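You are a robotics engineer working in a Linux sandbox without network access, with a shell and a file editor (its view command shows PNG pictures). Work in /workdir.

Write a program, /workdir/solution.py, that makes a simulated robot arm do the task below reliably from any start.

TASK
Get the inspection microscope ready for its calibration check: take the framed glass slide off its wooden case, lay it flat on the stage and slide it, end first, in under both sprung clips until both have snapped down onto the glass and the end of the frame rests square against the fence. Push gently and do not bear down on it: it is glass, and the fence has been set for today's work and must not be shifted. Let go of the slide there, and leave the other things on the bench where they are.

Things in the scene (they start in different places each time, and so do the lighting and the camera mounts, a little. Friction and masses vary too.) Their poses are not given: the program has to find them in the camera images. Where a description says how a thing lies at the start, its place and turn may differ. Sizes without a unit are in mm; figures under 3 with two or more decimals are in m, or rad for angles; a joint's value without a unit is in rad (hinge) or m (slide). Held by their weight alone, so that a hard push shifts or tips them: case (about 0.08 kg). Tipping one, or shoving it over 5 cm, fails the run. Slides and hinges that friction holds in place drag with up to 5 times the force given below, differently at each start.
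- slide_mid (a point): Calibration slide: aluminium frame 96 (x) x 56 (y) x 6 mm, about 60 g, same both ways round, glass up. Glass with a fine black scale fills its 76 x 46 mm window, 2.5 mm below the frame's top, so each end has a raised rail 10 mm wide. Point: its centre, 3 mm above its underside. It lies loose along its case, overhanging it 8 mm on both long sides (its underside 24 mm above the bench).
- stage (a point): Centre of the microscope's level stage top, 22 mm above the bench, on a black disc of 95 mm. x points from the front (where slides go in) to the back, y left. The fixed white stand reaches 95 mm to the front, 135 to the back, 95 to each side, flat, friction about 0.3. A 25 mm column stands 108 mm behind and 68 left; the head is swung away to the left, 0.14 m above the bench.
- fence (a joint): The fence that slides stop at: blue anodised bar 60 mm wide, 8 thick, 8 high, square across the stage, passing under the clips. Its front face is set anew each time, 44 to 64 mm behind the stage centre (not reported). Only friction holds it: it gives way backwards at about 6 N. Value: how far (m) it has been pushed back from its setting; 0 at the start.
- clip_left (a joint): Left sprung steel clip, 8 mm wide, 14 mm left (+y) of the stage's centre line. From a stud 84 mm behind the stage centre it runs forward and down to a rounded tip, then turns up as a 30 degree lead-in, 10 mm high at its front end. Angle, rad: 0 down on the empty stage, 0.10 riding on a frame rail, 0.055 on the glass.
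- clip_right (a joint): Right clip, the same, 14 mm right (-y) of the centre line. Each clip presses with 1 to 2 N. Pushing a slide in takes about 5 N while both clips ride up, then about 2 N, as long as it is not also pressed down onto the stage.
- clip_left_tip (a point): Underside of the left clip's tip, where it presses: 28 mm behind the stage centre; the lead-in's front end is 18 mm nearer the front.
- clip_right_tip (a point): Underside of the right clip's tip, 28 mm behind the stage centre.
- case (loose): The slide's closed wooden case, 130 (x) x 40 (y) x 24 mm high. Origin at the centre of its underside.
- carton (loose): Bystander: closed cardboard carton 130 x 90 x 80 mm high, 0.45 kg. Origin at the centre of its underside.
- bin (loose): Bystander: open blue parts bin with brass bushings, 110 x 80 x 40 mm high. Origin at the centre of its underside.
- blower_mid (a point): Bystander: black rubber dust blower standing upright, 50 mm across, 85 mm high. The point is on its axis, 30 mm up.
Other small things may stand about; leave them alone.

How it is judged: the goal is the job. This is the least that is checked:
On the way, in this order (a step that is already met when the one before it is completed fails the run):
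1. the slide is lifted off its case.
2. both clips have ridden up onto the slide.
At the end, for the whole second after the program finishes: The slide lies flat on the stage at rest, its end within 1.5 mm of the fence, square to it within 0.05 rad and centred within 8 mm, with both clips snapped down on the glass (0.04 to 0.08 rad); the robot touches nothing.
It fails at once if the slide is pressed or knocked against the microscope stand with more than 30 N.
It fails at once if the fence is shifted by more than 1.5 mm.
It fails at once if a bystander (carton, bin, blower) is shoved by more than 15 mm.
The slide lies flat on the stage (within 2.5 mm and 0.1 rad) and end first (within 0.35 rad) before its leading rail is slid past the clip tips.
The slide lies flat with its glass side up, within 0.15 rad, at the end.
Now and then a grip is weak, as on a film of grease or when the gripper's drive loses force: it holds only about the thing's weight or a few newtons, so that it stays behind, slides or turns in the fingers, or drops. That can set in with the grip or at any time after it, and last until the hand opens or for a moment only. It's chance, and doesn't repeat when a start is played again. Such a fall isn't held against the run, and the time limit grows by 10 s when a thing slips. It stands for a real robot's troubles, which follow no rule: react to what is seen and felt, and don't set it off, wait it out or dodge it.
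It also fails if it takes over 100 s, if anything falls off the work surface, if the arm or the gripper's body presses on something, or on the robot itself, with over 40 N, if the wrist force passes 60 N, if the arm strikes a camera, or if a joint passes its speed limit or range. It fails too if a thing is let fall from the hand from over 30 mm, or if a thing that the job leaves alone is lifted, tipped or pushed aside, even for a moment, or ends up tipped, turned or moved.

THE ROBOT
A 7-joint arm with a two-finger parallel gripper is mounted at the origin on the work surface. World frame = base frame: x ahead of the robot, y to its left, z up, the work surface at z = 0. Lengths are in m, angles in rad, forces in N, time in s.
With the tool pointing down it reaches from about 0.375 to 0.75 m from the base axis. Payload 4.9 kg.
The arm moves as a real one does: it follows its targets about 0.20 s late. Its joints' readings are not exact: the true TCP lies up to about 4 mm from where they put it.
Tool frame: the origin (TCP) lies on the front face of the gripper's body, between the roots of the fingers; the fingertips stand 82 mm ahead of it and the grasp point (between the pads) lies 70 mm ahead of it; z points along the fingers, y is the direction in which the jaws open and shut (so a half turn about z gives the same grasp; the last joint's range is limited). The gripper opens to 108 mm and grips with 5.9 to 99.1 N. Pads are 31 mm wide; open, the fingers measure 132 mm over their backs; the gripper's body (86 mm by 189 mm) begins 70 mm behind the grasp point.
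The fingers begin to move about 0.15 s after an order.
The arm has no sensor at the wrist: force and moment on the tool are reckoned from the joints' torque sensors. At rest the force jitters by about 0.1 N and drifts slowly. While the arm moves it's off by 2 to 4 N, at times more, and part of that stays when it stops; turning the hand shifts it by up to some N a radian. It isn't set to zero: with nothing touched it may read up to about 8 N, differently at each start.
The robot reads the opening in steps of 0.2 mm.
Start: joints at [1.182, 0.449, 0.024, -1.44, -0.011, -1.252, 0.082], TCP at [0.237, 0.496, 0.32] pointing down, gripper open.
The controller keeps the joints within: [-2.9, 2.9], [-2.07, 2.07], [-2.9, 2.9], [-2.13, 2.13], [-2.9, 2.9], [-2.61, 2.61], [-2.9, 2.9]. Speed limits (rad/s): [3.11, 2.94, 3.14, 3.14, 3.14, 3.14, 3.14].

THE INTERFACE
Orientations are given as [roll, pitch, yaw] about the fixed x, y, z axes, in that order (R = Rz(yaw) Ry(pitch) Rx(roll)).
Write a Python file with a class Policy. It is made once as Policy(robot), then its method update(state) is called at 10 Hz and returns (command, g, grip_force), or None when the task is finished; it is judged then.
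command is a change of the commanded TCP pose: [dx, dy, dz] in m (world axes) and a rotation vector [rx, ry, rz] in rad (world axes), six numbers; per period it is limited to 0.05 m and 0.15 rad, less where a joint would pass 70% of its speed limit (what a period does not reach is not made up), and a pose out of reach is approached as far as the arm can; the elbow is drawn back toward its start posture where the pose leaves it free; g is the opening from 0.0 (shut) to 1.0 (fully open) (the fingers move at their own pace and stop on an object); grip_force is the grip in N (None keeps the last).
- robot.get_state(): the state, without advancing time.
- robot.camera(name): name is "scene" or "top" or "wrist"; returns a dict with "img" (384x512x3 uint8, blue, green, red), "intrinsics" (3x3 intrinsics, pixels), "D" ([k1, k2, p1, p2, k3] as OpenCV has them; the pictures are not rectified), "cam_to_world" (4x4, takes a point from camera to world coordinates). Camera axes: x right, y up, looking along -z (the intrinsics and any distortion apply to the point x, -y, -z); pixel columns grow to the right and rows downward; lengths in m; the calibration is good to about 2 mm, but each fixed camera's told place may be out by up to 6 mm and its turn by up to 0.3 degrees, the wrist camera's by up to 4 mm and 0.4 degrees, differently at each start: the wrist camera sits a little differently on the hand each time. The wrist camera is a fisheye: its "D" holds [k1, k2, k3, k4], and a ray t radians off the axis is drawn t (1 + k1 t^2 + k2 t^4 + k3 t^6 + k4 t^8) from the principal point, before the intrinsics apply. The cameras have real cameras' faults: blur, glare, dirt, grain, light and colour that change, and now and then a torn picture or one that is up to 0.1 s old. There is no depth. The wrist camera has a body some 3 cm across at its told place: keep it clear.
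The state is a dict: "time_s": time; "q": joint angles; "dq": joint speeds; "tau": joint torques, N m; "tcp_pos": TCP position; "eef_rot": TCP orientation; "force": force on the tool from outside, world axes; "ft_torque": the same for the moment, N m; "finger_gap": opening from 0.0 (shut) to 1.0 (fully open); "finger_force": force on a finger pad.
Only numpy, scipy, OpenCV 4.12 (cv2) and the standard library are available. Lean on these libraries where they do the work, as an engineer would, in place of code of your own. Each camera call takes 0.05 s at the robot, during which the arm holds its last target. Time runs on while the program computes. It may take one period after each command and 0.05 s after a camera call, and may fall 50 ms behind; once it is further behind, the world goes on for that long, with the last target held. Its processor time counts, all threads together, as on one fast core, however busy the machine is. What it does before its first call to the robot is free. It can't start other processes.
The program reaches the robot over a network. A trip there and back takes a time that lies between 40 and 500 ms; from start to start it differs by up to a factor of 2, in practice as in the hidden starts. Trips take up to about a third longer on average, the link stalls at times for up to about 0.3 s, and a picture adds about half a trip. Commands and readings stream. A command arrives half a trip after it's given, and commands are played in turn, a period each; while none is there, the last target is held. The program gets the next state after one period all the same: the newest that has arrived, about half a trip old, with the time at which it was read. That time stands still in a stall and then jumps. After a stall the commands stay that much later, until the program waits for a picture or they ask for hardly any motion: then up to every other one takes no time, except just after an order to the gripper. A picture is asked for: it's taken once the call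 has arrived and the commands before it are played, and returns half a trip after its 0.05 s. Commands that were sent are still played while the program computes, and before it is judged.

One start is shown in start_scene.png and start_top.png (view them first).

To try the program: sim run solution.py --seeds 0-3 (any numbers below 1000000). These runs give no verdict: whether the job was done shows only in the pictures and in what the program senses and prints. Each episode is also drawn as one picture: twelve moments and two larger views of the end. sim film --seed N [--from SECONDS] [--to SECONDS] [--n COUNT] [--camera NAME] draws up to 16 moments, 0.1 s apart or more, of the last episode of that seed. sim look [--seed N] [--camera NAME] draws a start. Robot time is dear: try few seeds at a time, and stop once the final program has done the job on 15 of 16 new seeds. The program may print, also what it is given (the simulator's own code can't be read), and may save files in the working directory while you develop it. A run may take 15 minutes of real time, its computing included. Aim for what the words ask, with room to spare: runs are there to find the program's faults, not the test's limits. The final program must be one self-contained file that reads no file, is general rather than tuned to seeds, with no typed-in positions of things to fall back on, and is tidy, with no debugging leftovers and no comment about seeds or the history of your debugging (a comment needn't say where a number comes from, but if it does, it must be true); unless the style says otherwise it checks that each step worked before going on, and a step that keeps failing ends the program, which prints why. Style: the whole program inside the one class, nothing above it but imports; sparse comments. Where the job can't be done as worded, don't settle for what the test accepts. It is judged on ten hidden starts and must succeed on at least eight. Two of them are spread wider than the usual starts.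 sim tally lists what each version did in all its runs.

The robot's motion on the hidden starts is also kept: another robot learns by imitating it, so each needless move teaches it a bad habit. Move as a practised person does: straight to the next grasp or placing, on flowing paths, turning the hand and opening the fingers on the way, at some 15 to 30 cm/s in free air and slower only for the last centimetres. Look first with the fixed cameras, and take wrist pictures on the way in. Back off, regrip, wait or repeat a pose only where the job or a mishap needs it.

View /workdir/start_scene.png

View /workdir/start_top.png

```bash
cd /workdir; ls -la; sim --help; sim run --help; sim look --help; sim film --help; nproc; python3 -V
```

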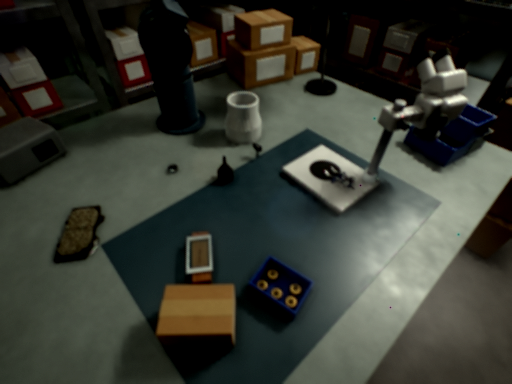

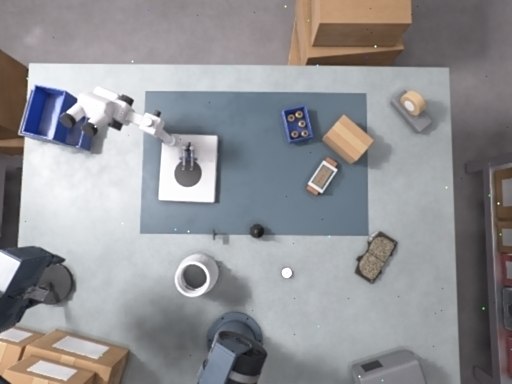

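```text
total 416
drwxr-xr-x  3 agent agent   4096 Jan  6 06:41 .
drwxr-xr-x 23 root  root    4096 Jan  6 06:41 ..
drwxr-xr-x  2 agent agent   4096 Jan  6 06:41 pics
-rw-r--r--  1 agent agent 199851 Jan  1  1970 start_scene.png
-rw-r--r--  1 agent agent 209161 Jan  1  1970 start_top.png
usage: sim [-h] {run,look,film,tally} ...

positional arguments:
  {run,look,film,tally}

options:
  -h, --help            show this help message and exit
usage: sim run [-h] [--seeds SEEDS] [--film] program

positional arguments:
  program

options:
  -h, --help     show this help message and exit
  --seeds SEEDS
  --film
usage: sim look [-h] [--seed SEED] [--camera CAMERA]

options:
  -h, --help       show this help message and exit
  --seed SEED
  --camera CAMERA
usage: sim film [-h] [--seed SEED] [--from START] [--to STOP] [--n N]
                [--camera CAMERA]

options:
  -h, --help       show this help message and exit
  --seed SEED
  --from START
  --to STOP
  --n N
  --camera CAMERA
4
Python 3.13.15
```

```bash
cd /workdir; for s in 0 1 2 3 4 5; do sim look --seed $s --camera top; done; sim look --seed 0 --camera wrist; sim look --seed 0; ls pics; python3 -c "import cv2,scipy,numpy;print(cv2.__version__,scipy.__version__,numpy.__version__)"; pip list 2>/dev/null
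```

```text
picture: /workdir/pics/look_1.png
picture: /workdir/pics/look_2.png
picture: /workdir/pics/look_3.png
picture: /workdir/pics/look_4.png
picture: /workdir/pics/look_5.png
picture: /workdir/pics/look_6.png
picture: /workdir/pics/look_7.png
picture: /workdir/pics/look_8.png
look_1.png
look_2.png
look_3.png
look_4.png
look_5.png
look_6.png
look_7.png
look_8.png
4.12.0 1.16.1 2.3.5
```

```bash
cd /workdir; python3 -c "
import cv2,numpy as np
I=[cv2.imread(f'pics/look_{i}.png') for i in range(1,9)]
print([i.shape for i in I])
cv2.imwrite('m.png',np.vstack([np.hstack(I[:3]),np.hstack(I[3:6])]))
"
```

View /workdir/m.png

View /workdir/pics/look_7.png

```text
[(384, 512, 3), (384, 512, 3), (384, 512, 3), (384, 512, 3), (384, 512, 3), (384, 512, 3), (384, 512, 3), (384, 512, 3)]
```

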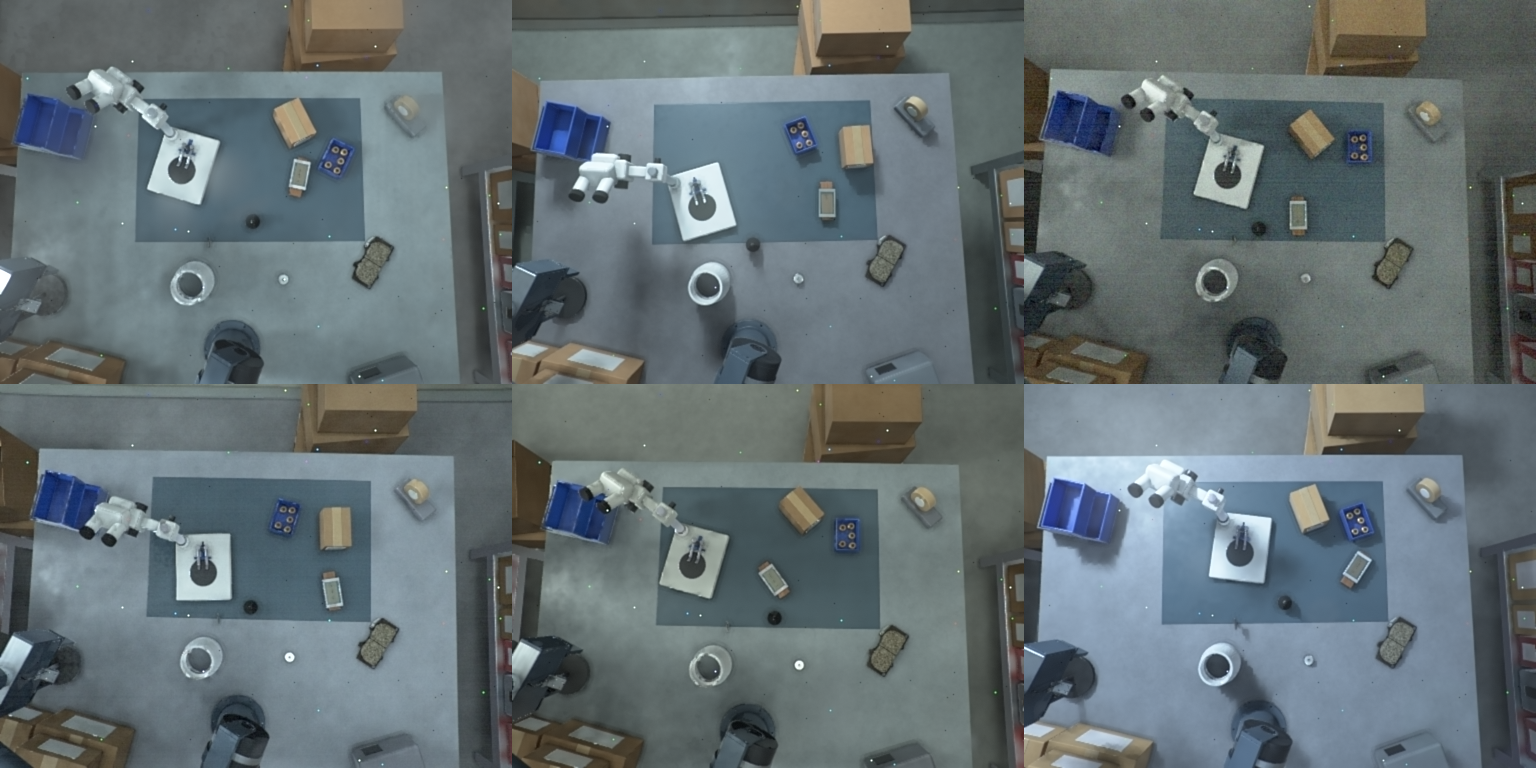

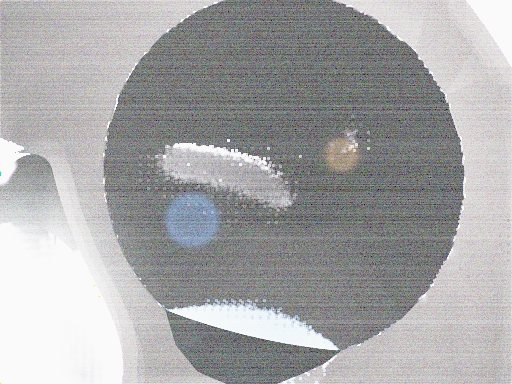

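```bash
cd /workdir; mkdir -p d; cat > probe.py <<'E'
import numpy as np, cv2, pickle, time, os
class Policy:
    def __init__(s, robot):
        s.r=robot; s.k=0
        st=robot.get_state(); print(st)
        out={}
        for n in ['top','scene','wrist','top']:
            c=robot.camera(n); out.setdefault(n,[]).append(c)
            print(n,{k:np.round(v,4).tolist() for k,v in c.items() if k!='img'}, robot.get_state()['time_s'])
        i=len([f for f in os.listdir('d') if f.startswith('p')])
        pickle.dump((st,out),open(f'd/p{i}.pkl','wb'))
    def update(s,st):
        s.k+=1
        print(st['time_s'],np.round(st['tcp_pos'],4),np.round(st['force'],2),st['finger_gap'])
        if s.k>14: return None
        return [0.01 if s.k<6 else 0,0,0,0,0,0],0.7,None
E
sim run probe.py --seeds 0; ls d pics
```

```text
seed 0: ran (4.17 s)
  peaks (forces smoothed over 0.04 s; joint_speed as a share of its limit): {'wrist_N': 0.71, 'joint_speed': 0.05}
  printed:
    {'time_s': 0.0, 'q': array([ 1.18219824,  0.44931797,  0.02435215, -1.44024428, -0.01105242,
           -1.25233237,  0.08160393]), 'dq': array([-0.00303371, -0.00127857, -0.00265036,  0.0006277 ,  0.00164173,
            0.00465261,  0.00044035]), 'tau': array([  0.68106781, -45.32768359,  -1.64145602,  16.43382376,
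            -0.50526067,  -0.66940783,  -0.07884394]), 'tcp_pos': array([0.23660115, 0.49647093, 0.32022745]), 'eef_rot': array([-3.14152611e+00,  1.73515404e-04,  1.12599268e+00]), 'force': array([ 1.96844349,  1.57596425, -2.4989293 ]), 'ft_torque': array([ 0.19216708, -0.42744111, -0.1186903 ]), 'finger_force': 0.0, 'finger_gap': 1.0000465029761905}
    top {'intrinsics': [[348.8213, 0.0, 255.5], [0.0, 348.8213, 191.5], [0.0, 0.0, 1.0]], 'D': [-0.05, 0.06, 0.0, 0.0, 0.0], 'cam_to_world': [[-0.0073, 0.9957, -0.0924, 0.4136], [-1.0, -0.0071, 0.0027, -0.0761], [0.002, 0.0924, 0.9957, 1.1887], [0.0, 0.0, 0.0, 1.0]]} 0.25
    scene {'intrinsics': [[279.3707, 0.0, 253.7987], [0.0, 279.3707, 196.044], [0.0, 0.0, 1.0]], 'D': [0.0, 0.0, 0.0, 0.0, 0.0], 'cam_to_world': [[0.6978, -0.5119, 0.5009, 0.888], [0.7162, 0.4968, -0.4901, -0.4388], [0.002, 0.7008, 0.7133, 0.5893], [0.0, 0.0, 0.0, 1.0]]} 0.5833
    wrist {'intrinsics': [[240.1632, 0.0, 248.4184], [0.0, 240.3296, 201.7048], [0.0, 0.0, 1.0]], 'D': [-0.0229, 0.0004, -0.0008, -0.0002], 'cam_to_world': [[0.9032, 0.4133, 0.1156, 0.282], [-0.4291, 0.8697, 0.2439, 0.5675], [0.0003, -0.2699, 0.9629, 0.4291], [0.0, 0.0, 0.0, 1.0]]} 0.9333
    top {'intrinsics': [[348.8213, 0.0, 255.5], [0.0, 348.8213, 191.5], [0.0, 0.0, 1.0]], 'D': [-0.05, 0.06, 0.0, 0.0, 0.0], 'cam_to_world': [[-0.0073, 0.9957, -0.0924, 0.4136], [-1.0, -0.0071, 0.0027, -0.0761], [0.002, 0.0924, 0.9957, 1.1887], [0.0, 0.0, 0.0, 1.0]]} 1.275
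    1.275 [0.2366 0.4965 0.3203] [ 2.15  1.25 -2.44] 1.0000465029761905
    1.375 [0.2366 0.4965 0.3203] [ 2.16  1.25 -2.44] 1.0000465029761905
    1.4667 [0.2366 0.4965 0.3203] [ 2.11  1.38 -2.42] 1.0000465029761905
    1.575 [0.2368 0.4966 0.3204] [ 1.06  1.56 -2.74] 1.0000465029761905
    1.675 [0.2408 0.4969 0.3215] [ 0.88  3.36 -3.79] 0.967001488095238
    1.775 [0.249  0.4968 0.3213] [ 1.6   2.56 -4.51] 0.857431175595238
    1.875 [0.2588 0.4966 0.3206] [ 1.31  2.92 -4.5 ] 0.739164806547619
    1.975 [0.2687 0.4965 0.3202] [ 2.1   3.65 -3.44] 0.7043805803571428
    2.0667 [0.2776 0.4965 0.3201] [ 0.72  1.71 -5.28] 0.7009021577380952
    2.175 [0.2841 0.4962 0.3198] [ 1.52  3.1  -5.29] 0.7009021577380952
    2.2667 [0.2857 0.4962 0.3199] [-0.56  2.81 -4.14] 0.6991629464285714
    2.375 [0.286  0.4965 0.3203] [-0.47  2.68 -4.72] 0.6991629464285714
    2.4667 [0.2861 0.4966 0.3204] [-0.26  2.89 -4.67] 0.6991629464285714
    2.575 [0.2862 0.4966 0.3204] [ 0.11  2.49 -4.64] 0.6991629464285714
    2.675 [0.2864 0.4966 0.3204] [ 0.35  2.74 -4.73] 0.6991629464285714
seed 0 drawn, picture: /workdir/pics/film_1_0.png
1 run
d:
p0.pkl

pics:
film_1_0.png
look_1.png
look_2.png
look_3.png
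look_4.png
look_5.png
look_6.png
look_7.png
look_8.png
```

View /workdir/pics/film_1_0.png

```bash
cd /workdir; cat > v.py <<'E'
import pickle,cv2,numpy as np
from scipy.spatial.transform import Rotation as R
st,o=pickle.load(open('d/p0.pkl','rb'))
T=np.eye(4);T[:3,:3]=R.from_euler('xyz',st['eef_rot']).as_matrix();T[:3,3]=st['tcp_pos']
print(np.round(np.linalg.inv(T)@o['wrist'][0]['cam_to_world'],4))
t=o['top'][0]['img'][80:260,120:380]
s=o['scene'][0]['img']
cv2.imwrite('m.png',np.vstack([cv2.resize(t,None,fx=1024/260,fy=1024/260,interpolation=cv2.INTER_CUBIC),np.hstack([s,o['wrist'][0]['img']])]))
E
python3 v.py
```

View /workdir/m.png

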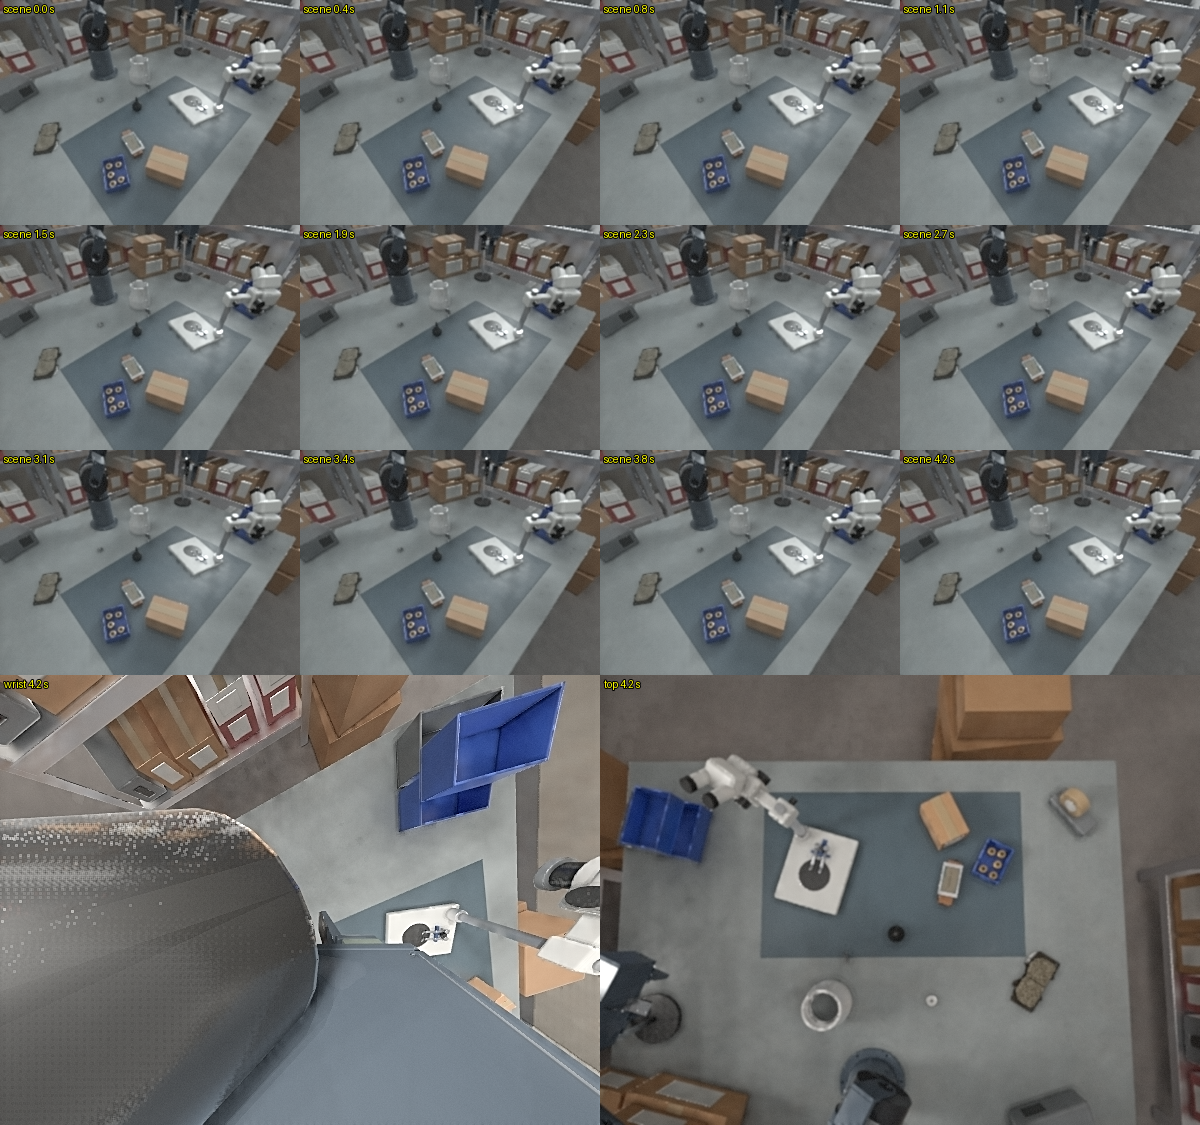

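```text
[[ 1.300e-03  9.629e-01  2.698e-01  8.360e-02]
 [ 1.000e+00 -1.100e-03 -7.000e-04  1.040e-02]
 [-3.000e-04  2.698e-01 -9.629e-01 -1.089e-01]
 [ 0.000e+00  0.000e+00  0.000e+00  1.000e+00]]
```

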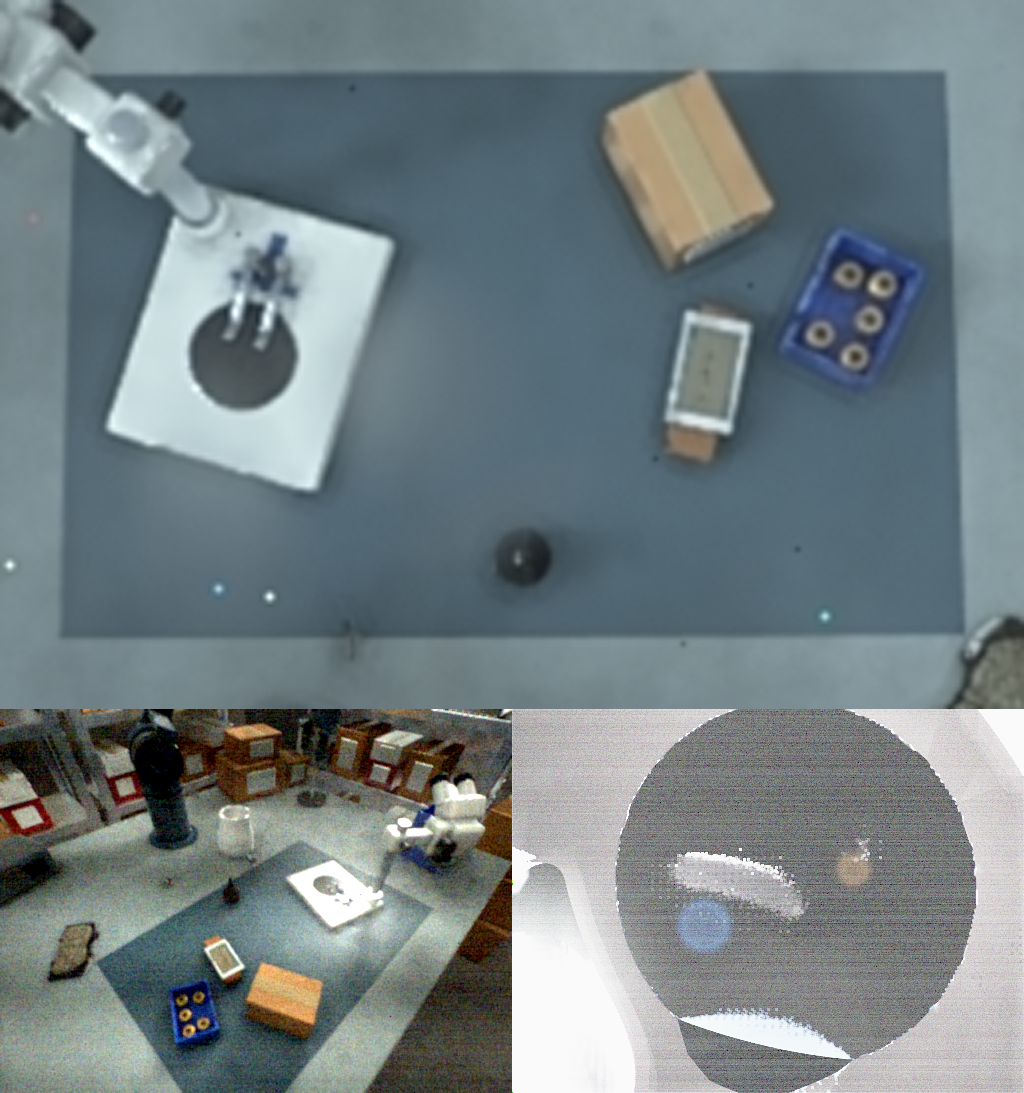

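```bash
cd /workdir; rm d/*; cat > probe.py <<'E'
import numpy as np, pickle, os
class Policy:
    def __init__(s, robot):
        out={n:robot.camera(n) for n in ['top','scene']}
        pickle.dump(out,open(f'd/p{os.getpid()}_{int(out["top"]["img"].sum())}.pkl','wb'))
        print(robot.get_state()['time_s'], np.round(out['top']['cam_to_world'][:3,3],3), out['top']['intrinsics'][0,0])
    def update(s,st): return None
E
sim run probe.py --seeds 10-21 | grep -v -e drawn -e peaks -e printed; ls d
cat > v.py <<'E'
import pickle,cv2,numpy as np,glob
def proj(c,P):
    T=np.array(c['cam_to_world']);p=((P-T[:3,3])@T[:3,:3])*[1,-1,-1]
    x=p[...,:2]/p[...,2:];r=(x**2).sum(-1,keepdims=True);D=c['D']
    x=x*(1+D[0]*r+D[1]*r*r);K=np.array(c['intrinsics'])
    return (x*[K[0,0],K[1,1]]+K[:2,2]).astype(np.float32)
O=[]
for f in sorted(glob.glob('d/p*')):
    o=pickle.load(open(f,'rb'))
    X,Y=np.meshgrid(np.arange(.8,.2,-.002),np.arange(.5,-.55,-.002),indexing='ij')
    O.append(cv2.remap(o['top']['img'],proj(o['top'],np.dstack([X,Y,X*0+.022])),None,cv2.INTER_LINEAR))
cv2.imwrite('m.png',np.vstack([np.hstack(O[i:i+3]) for i in range(0,12,3)]))
E
python3 v.py
```

View /workdir/m.png

```text
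seed 10: ran (2.04 s)
    0.6333 [ 0.433 -0.075  1.22 ] 348.8213333333333
seed 11: ran (1.96 s)
    0.5667 [ 0.403 -0.074  1.22 ] 348.8213333333333
seed 12: ran (1.83 s)
    0.4667 [ 0.416 -0.059  1.203] 348.8213333333333
seed 13: ran (1.88 s)
    0.5083 [ 0.43  -0.068  1.216] 348.8213333333333
seed 14: ran (2.1 s)
    0.6833 [ 0.427 -0.066  1.207] 348.8213333333333
seed 15: ran (1.82 s)
    0.4583 [ 0.404 -0.062  1.215] 348.8213333333333
seed 16: ran (1.83 s)
    0.4667 [ 0.407 -0.088  1.212] 348.8213333333333
seed 17: ran (1.83 s)
    0.4667 [ 0.434 -0.054  1.2  ] 348.8213333333333
seed 18: ran (1.92 s)
    0.5417 [ 0.417 -0.083  1.213] 348.8213333333333
seed 19: ran (1.97 s)
    0.5833 [ 0.43  -0.073  1.209] 348.8213333333333
seed 20: ran (2.02 s)
    0.6167 [ 0.428 -0.049  1.216] 348.8213333333333
seed 21: ran (1.84 s)
    0.4667 [ 0.428 -0.049  1.2  ] 348.8213333333333
12 run
p2228_69971655.pkl
p2229_105726002.pkl
p2232_57715342.pkl
p2233_75648842.pkl
p2648_65450763.pkl
p2651_63802999.pkl
p2654_68545682.pkl
p2657_66707964.pkl
p3068_92795074.pkl
p3071_57040197.pkl
p3074_63224554.pkl
p3077_62556519.pkl
```

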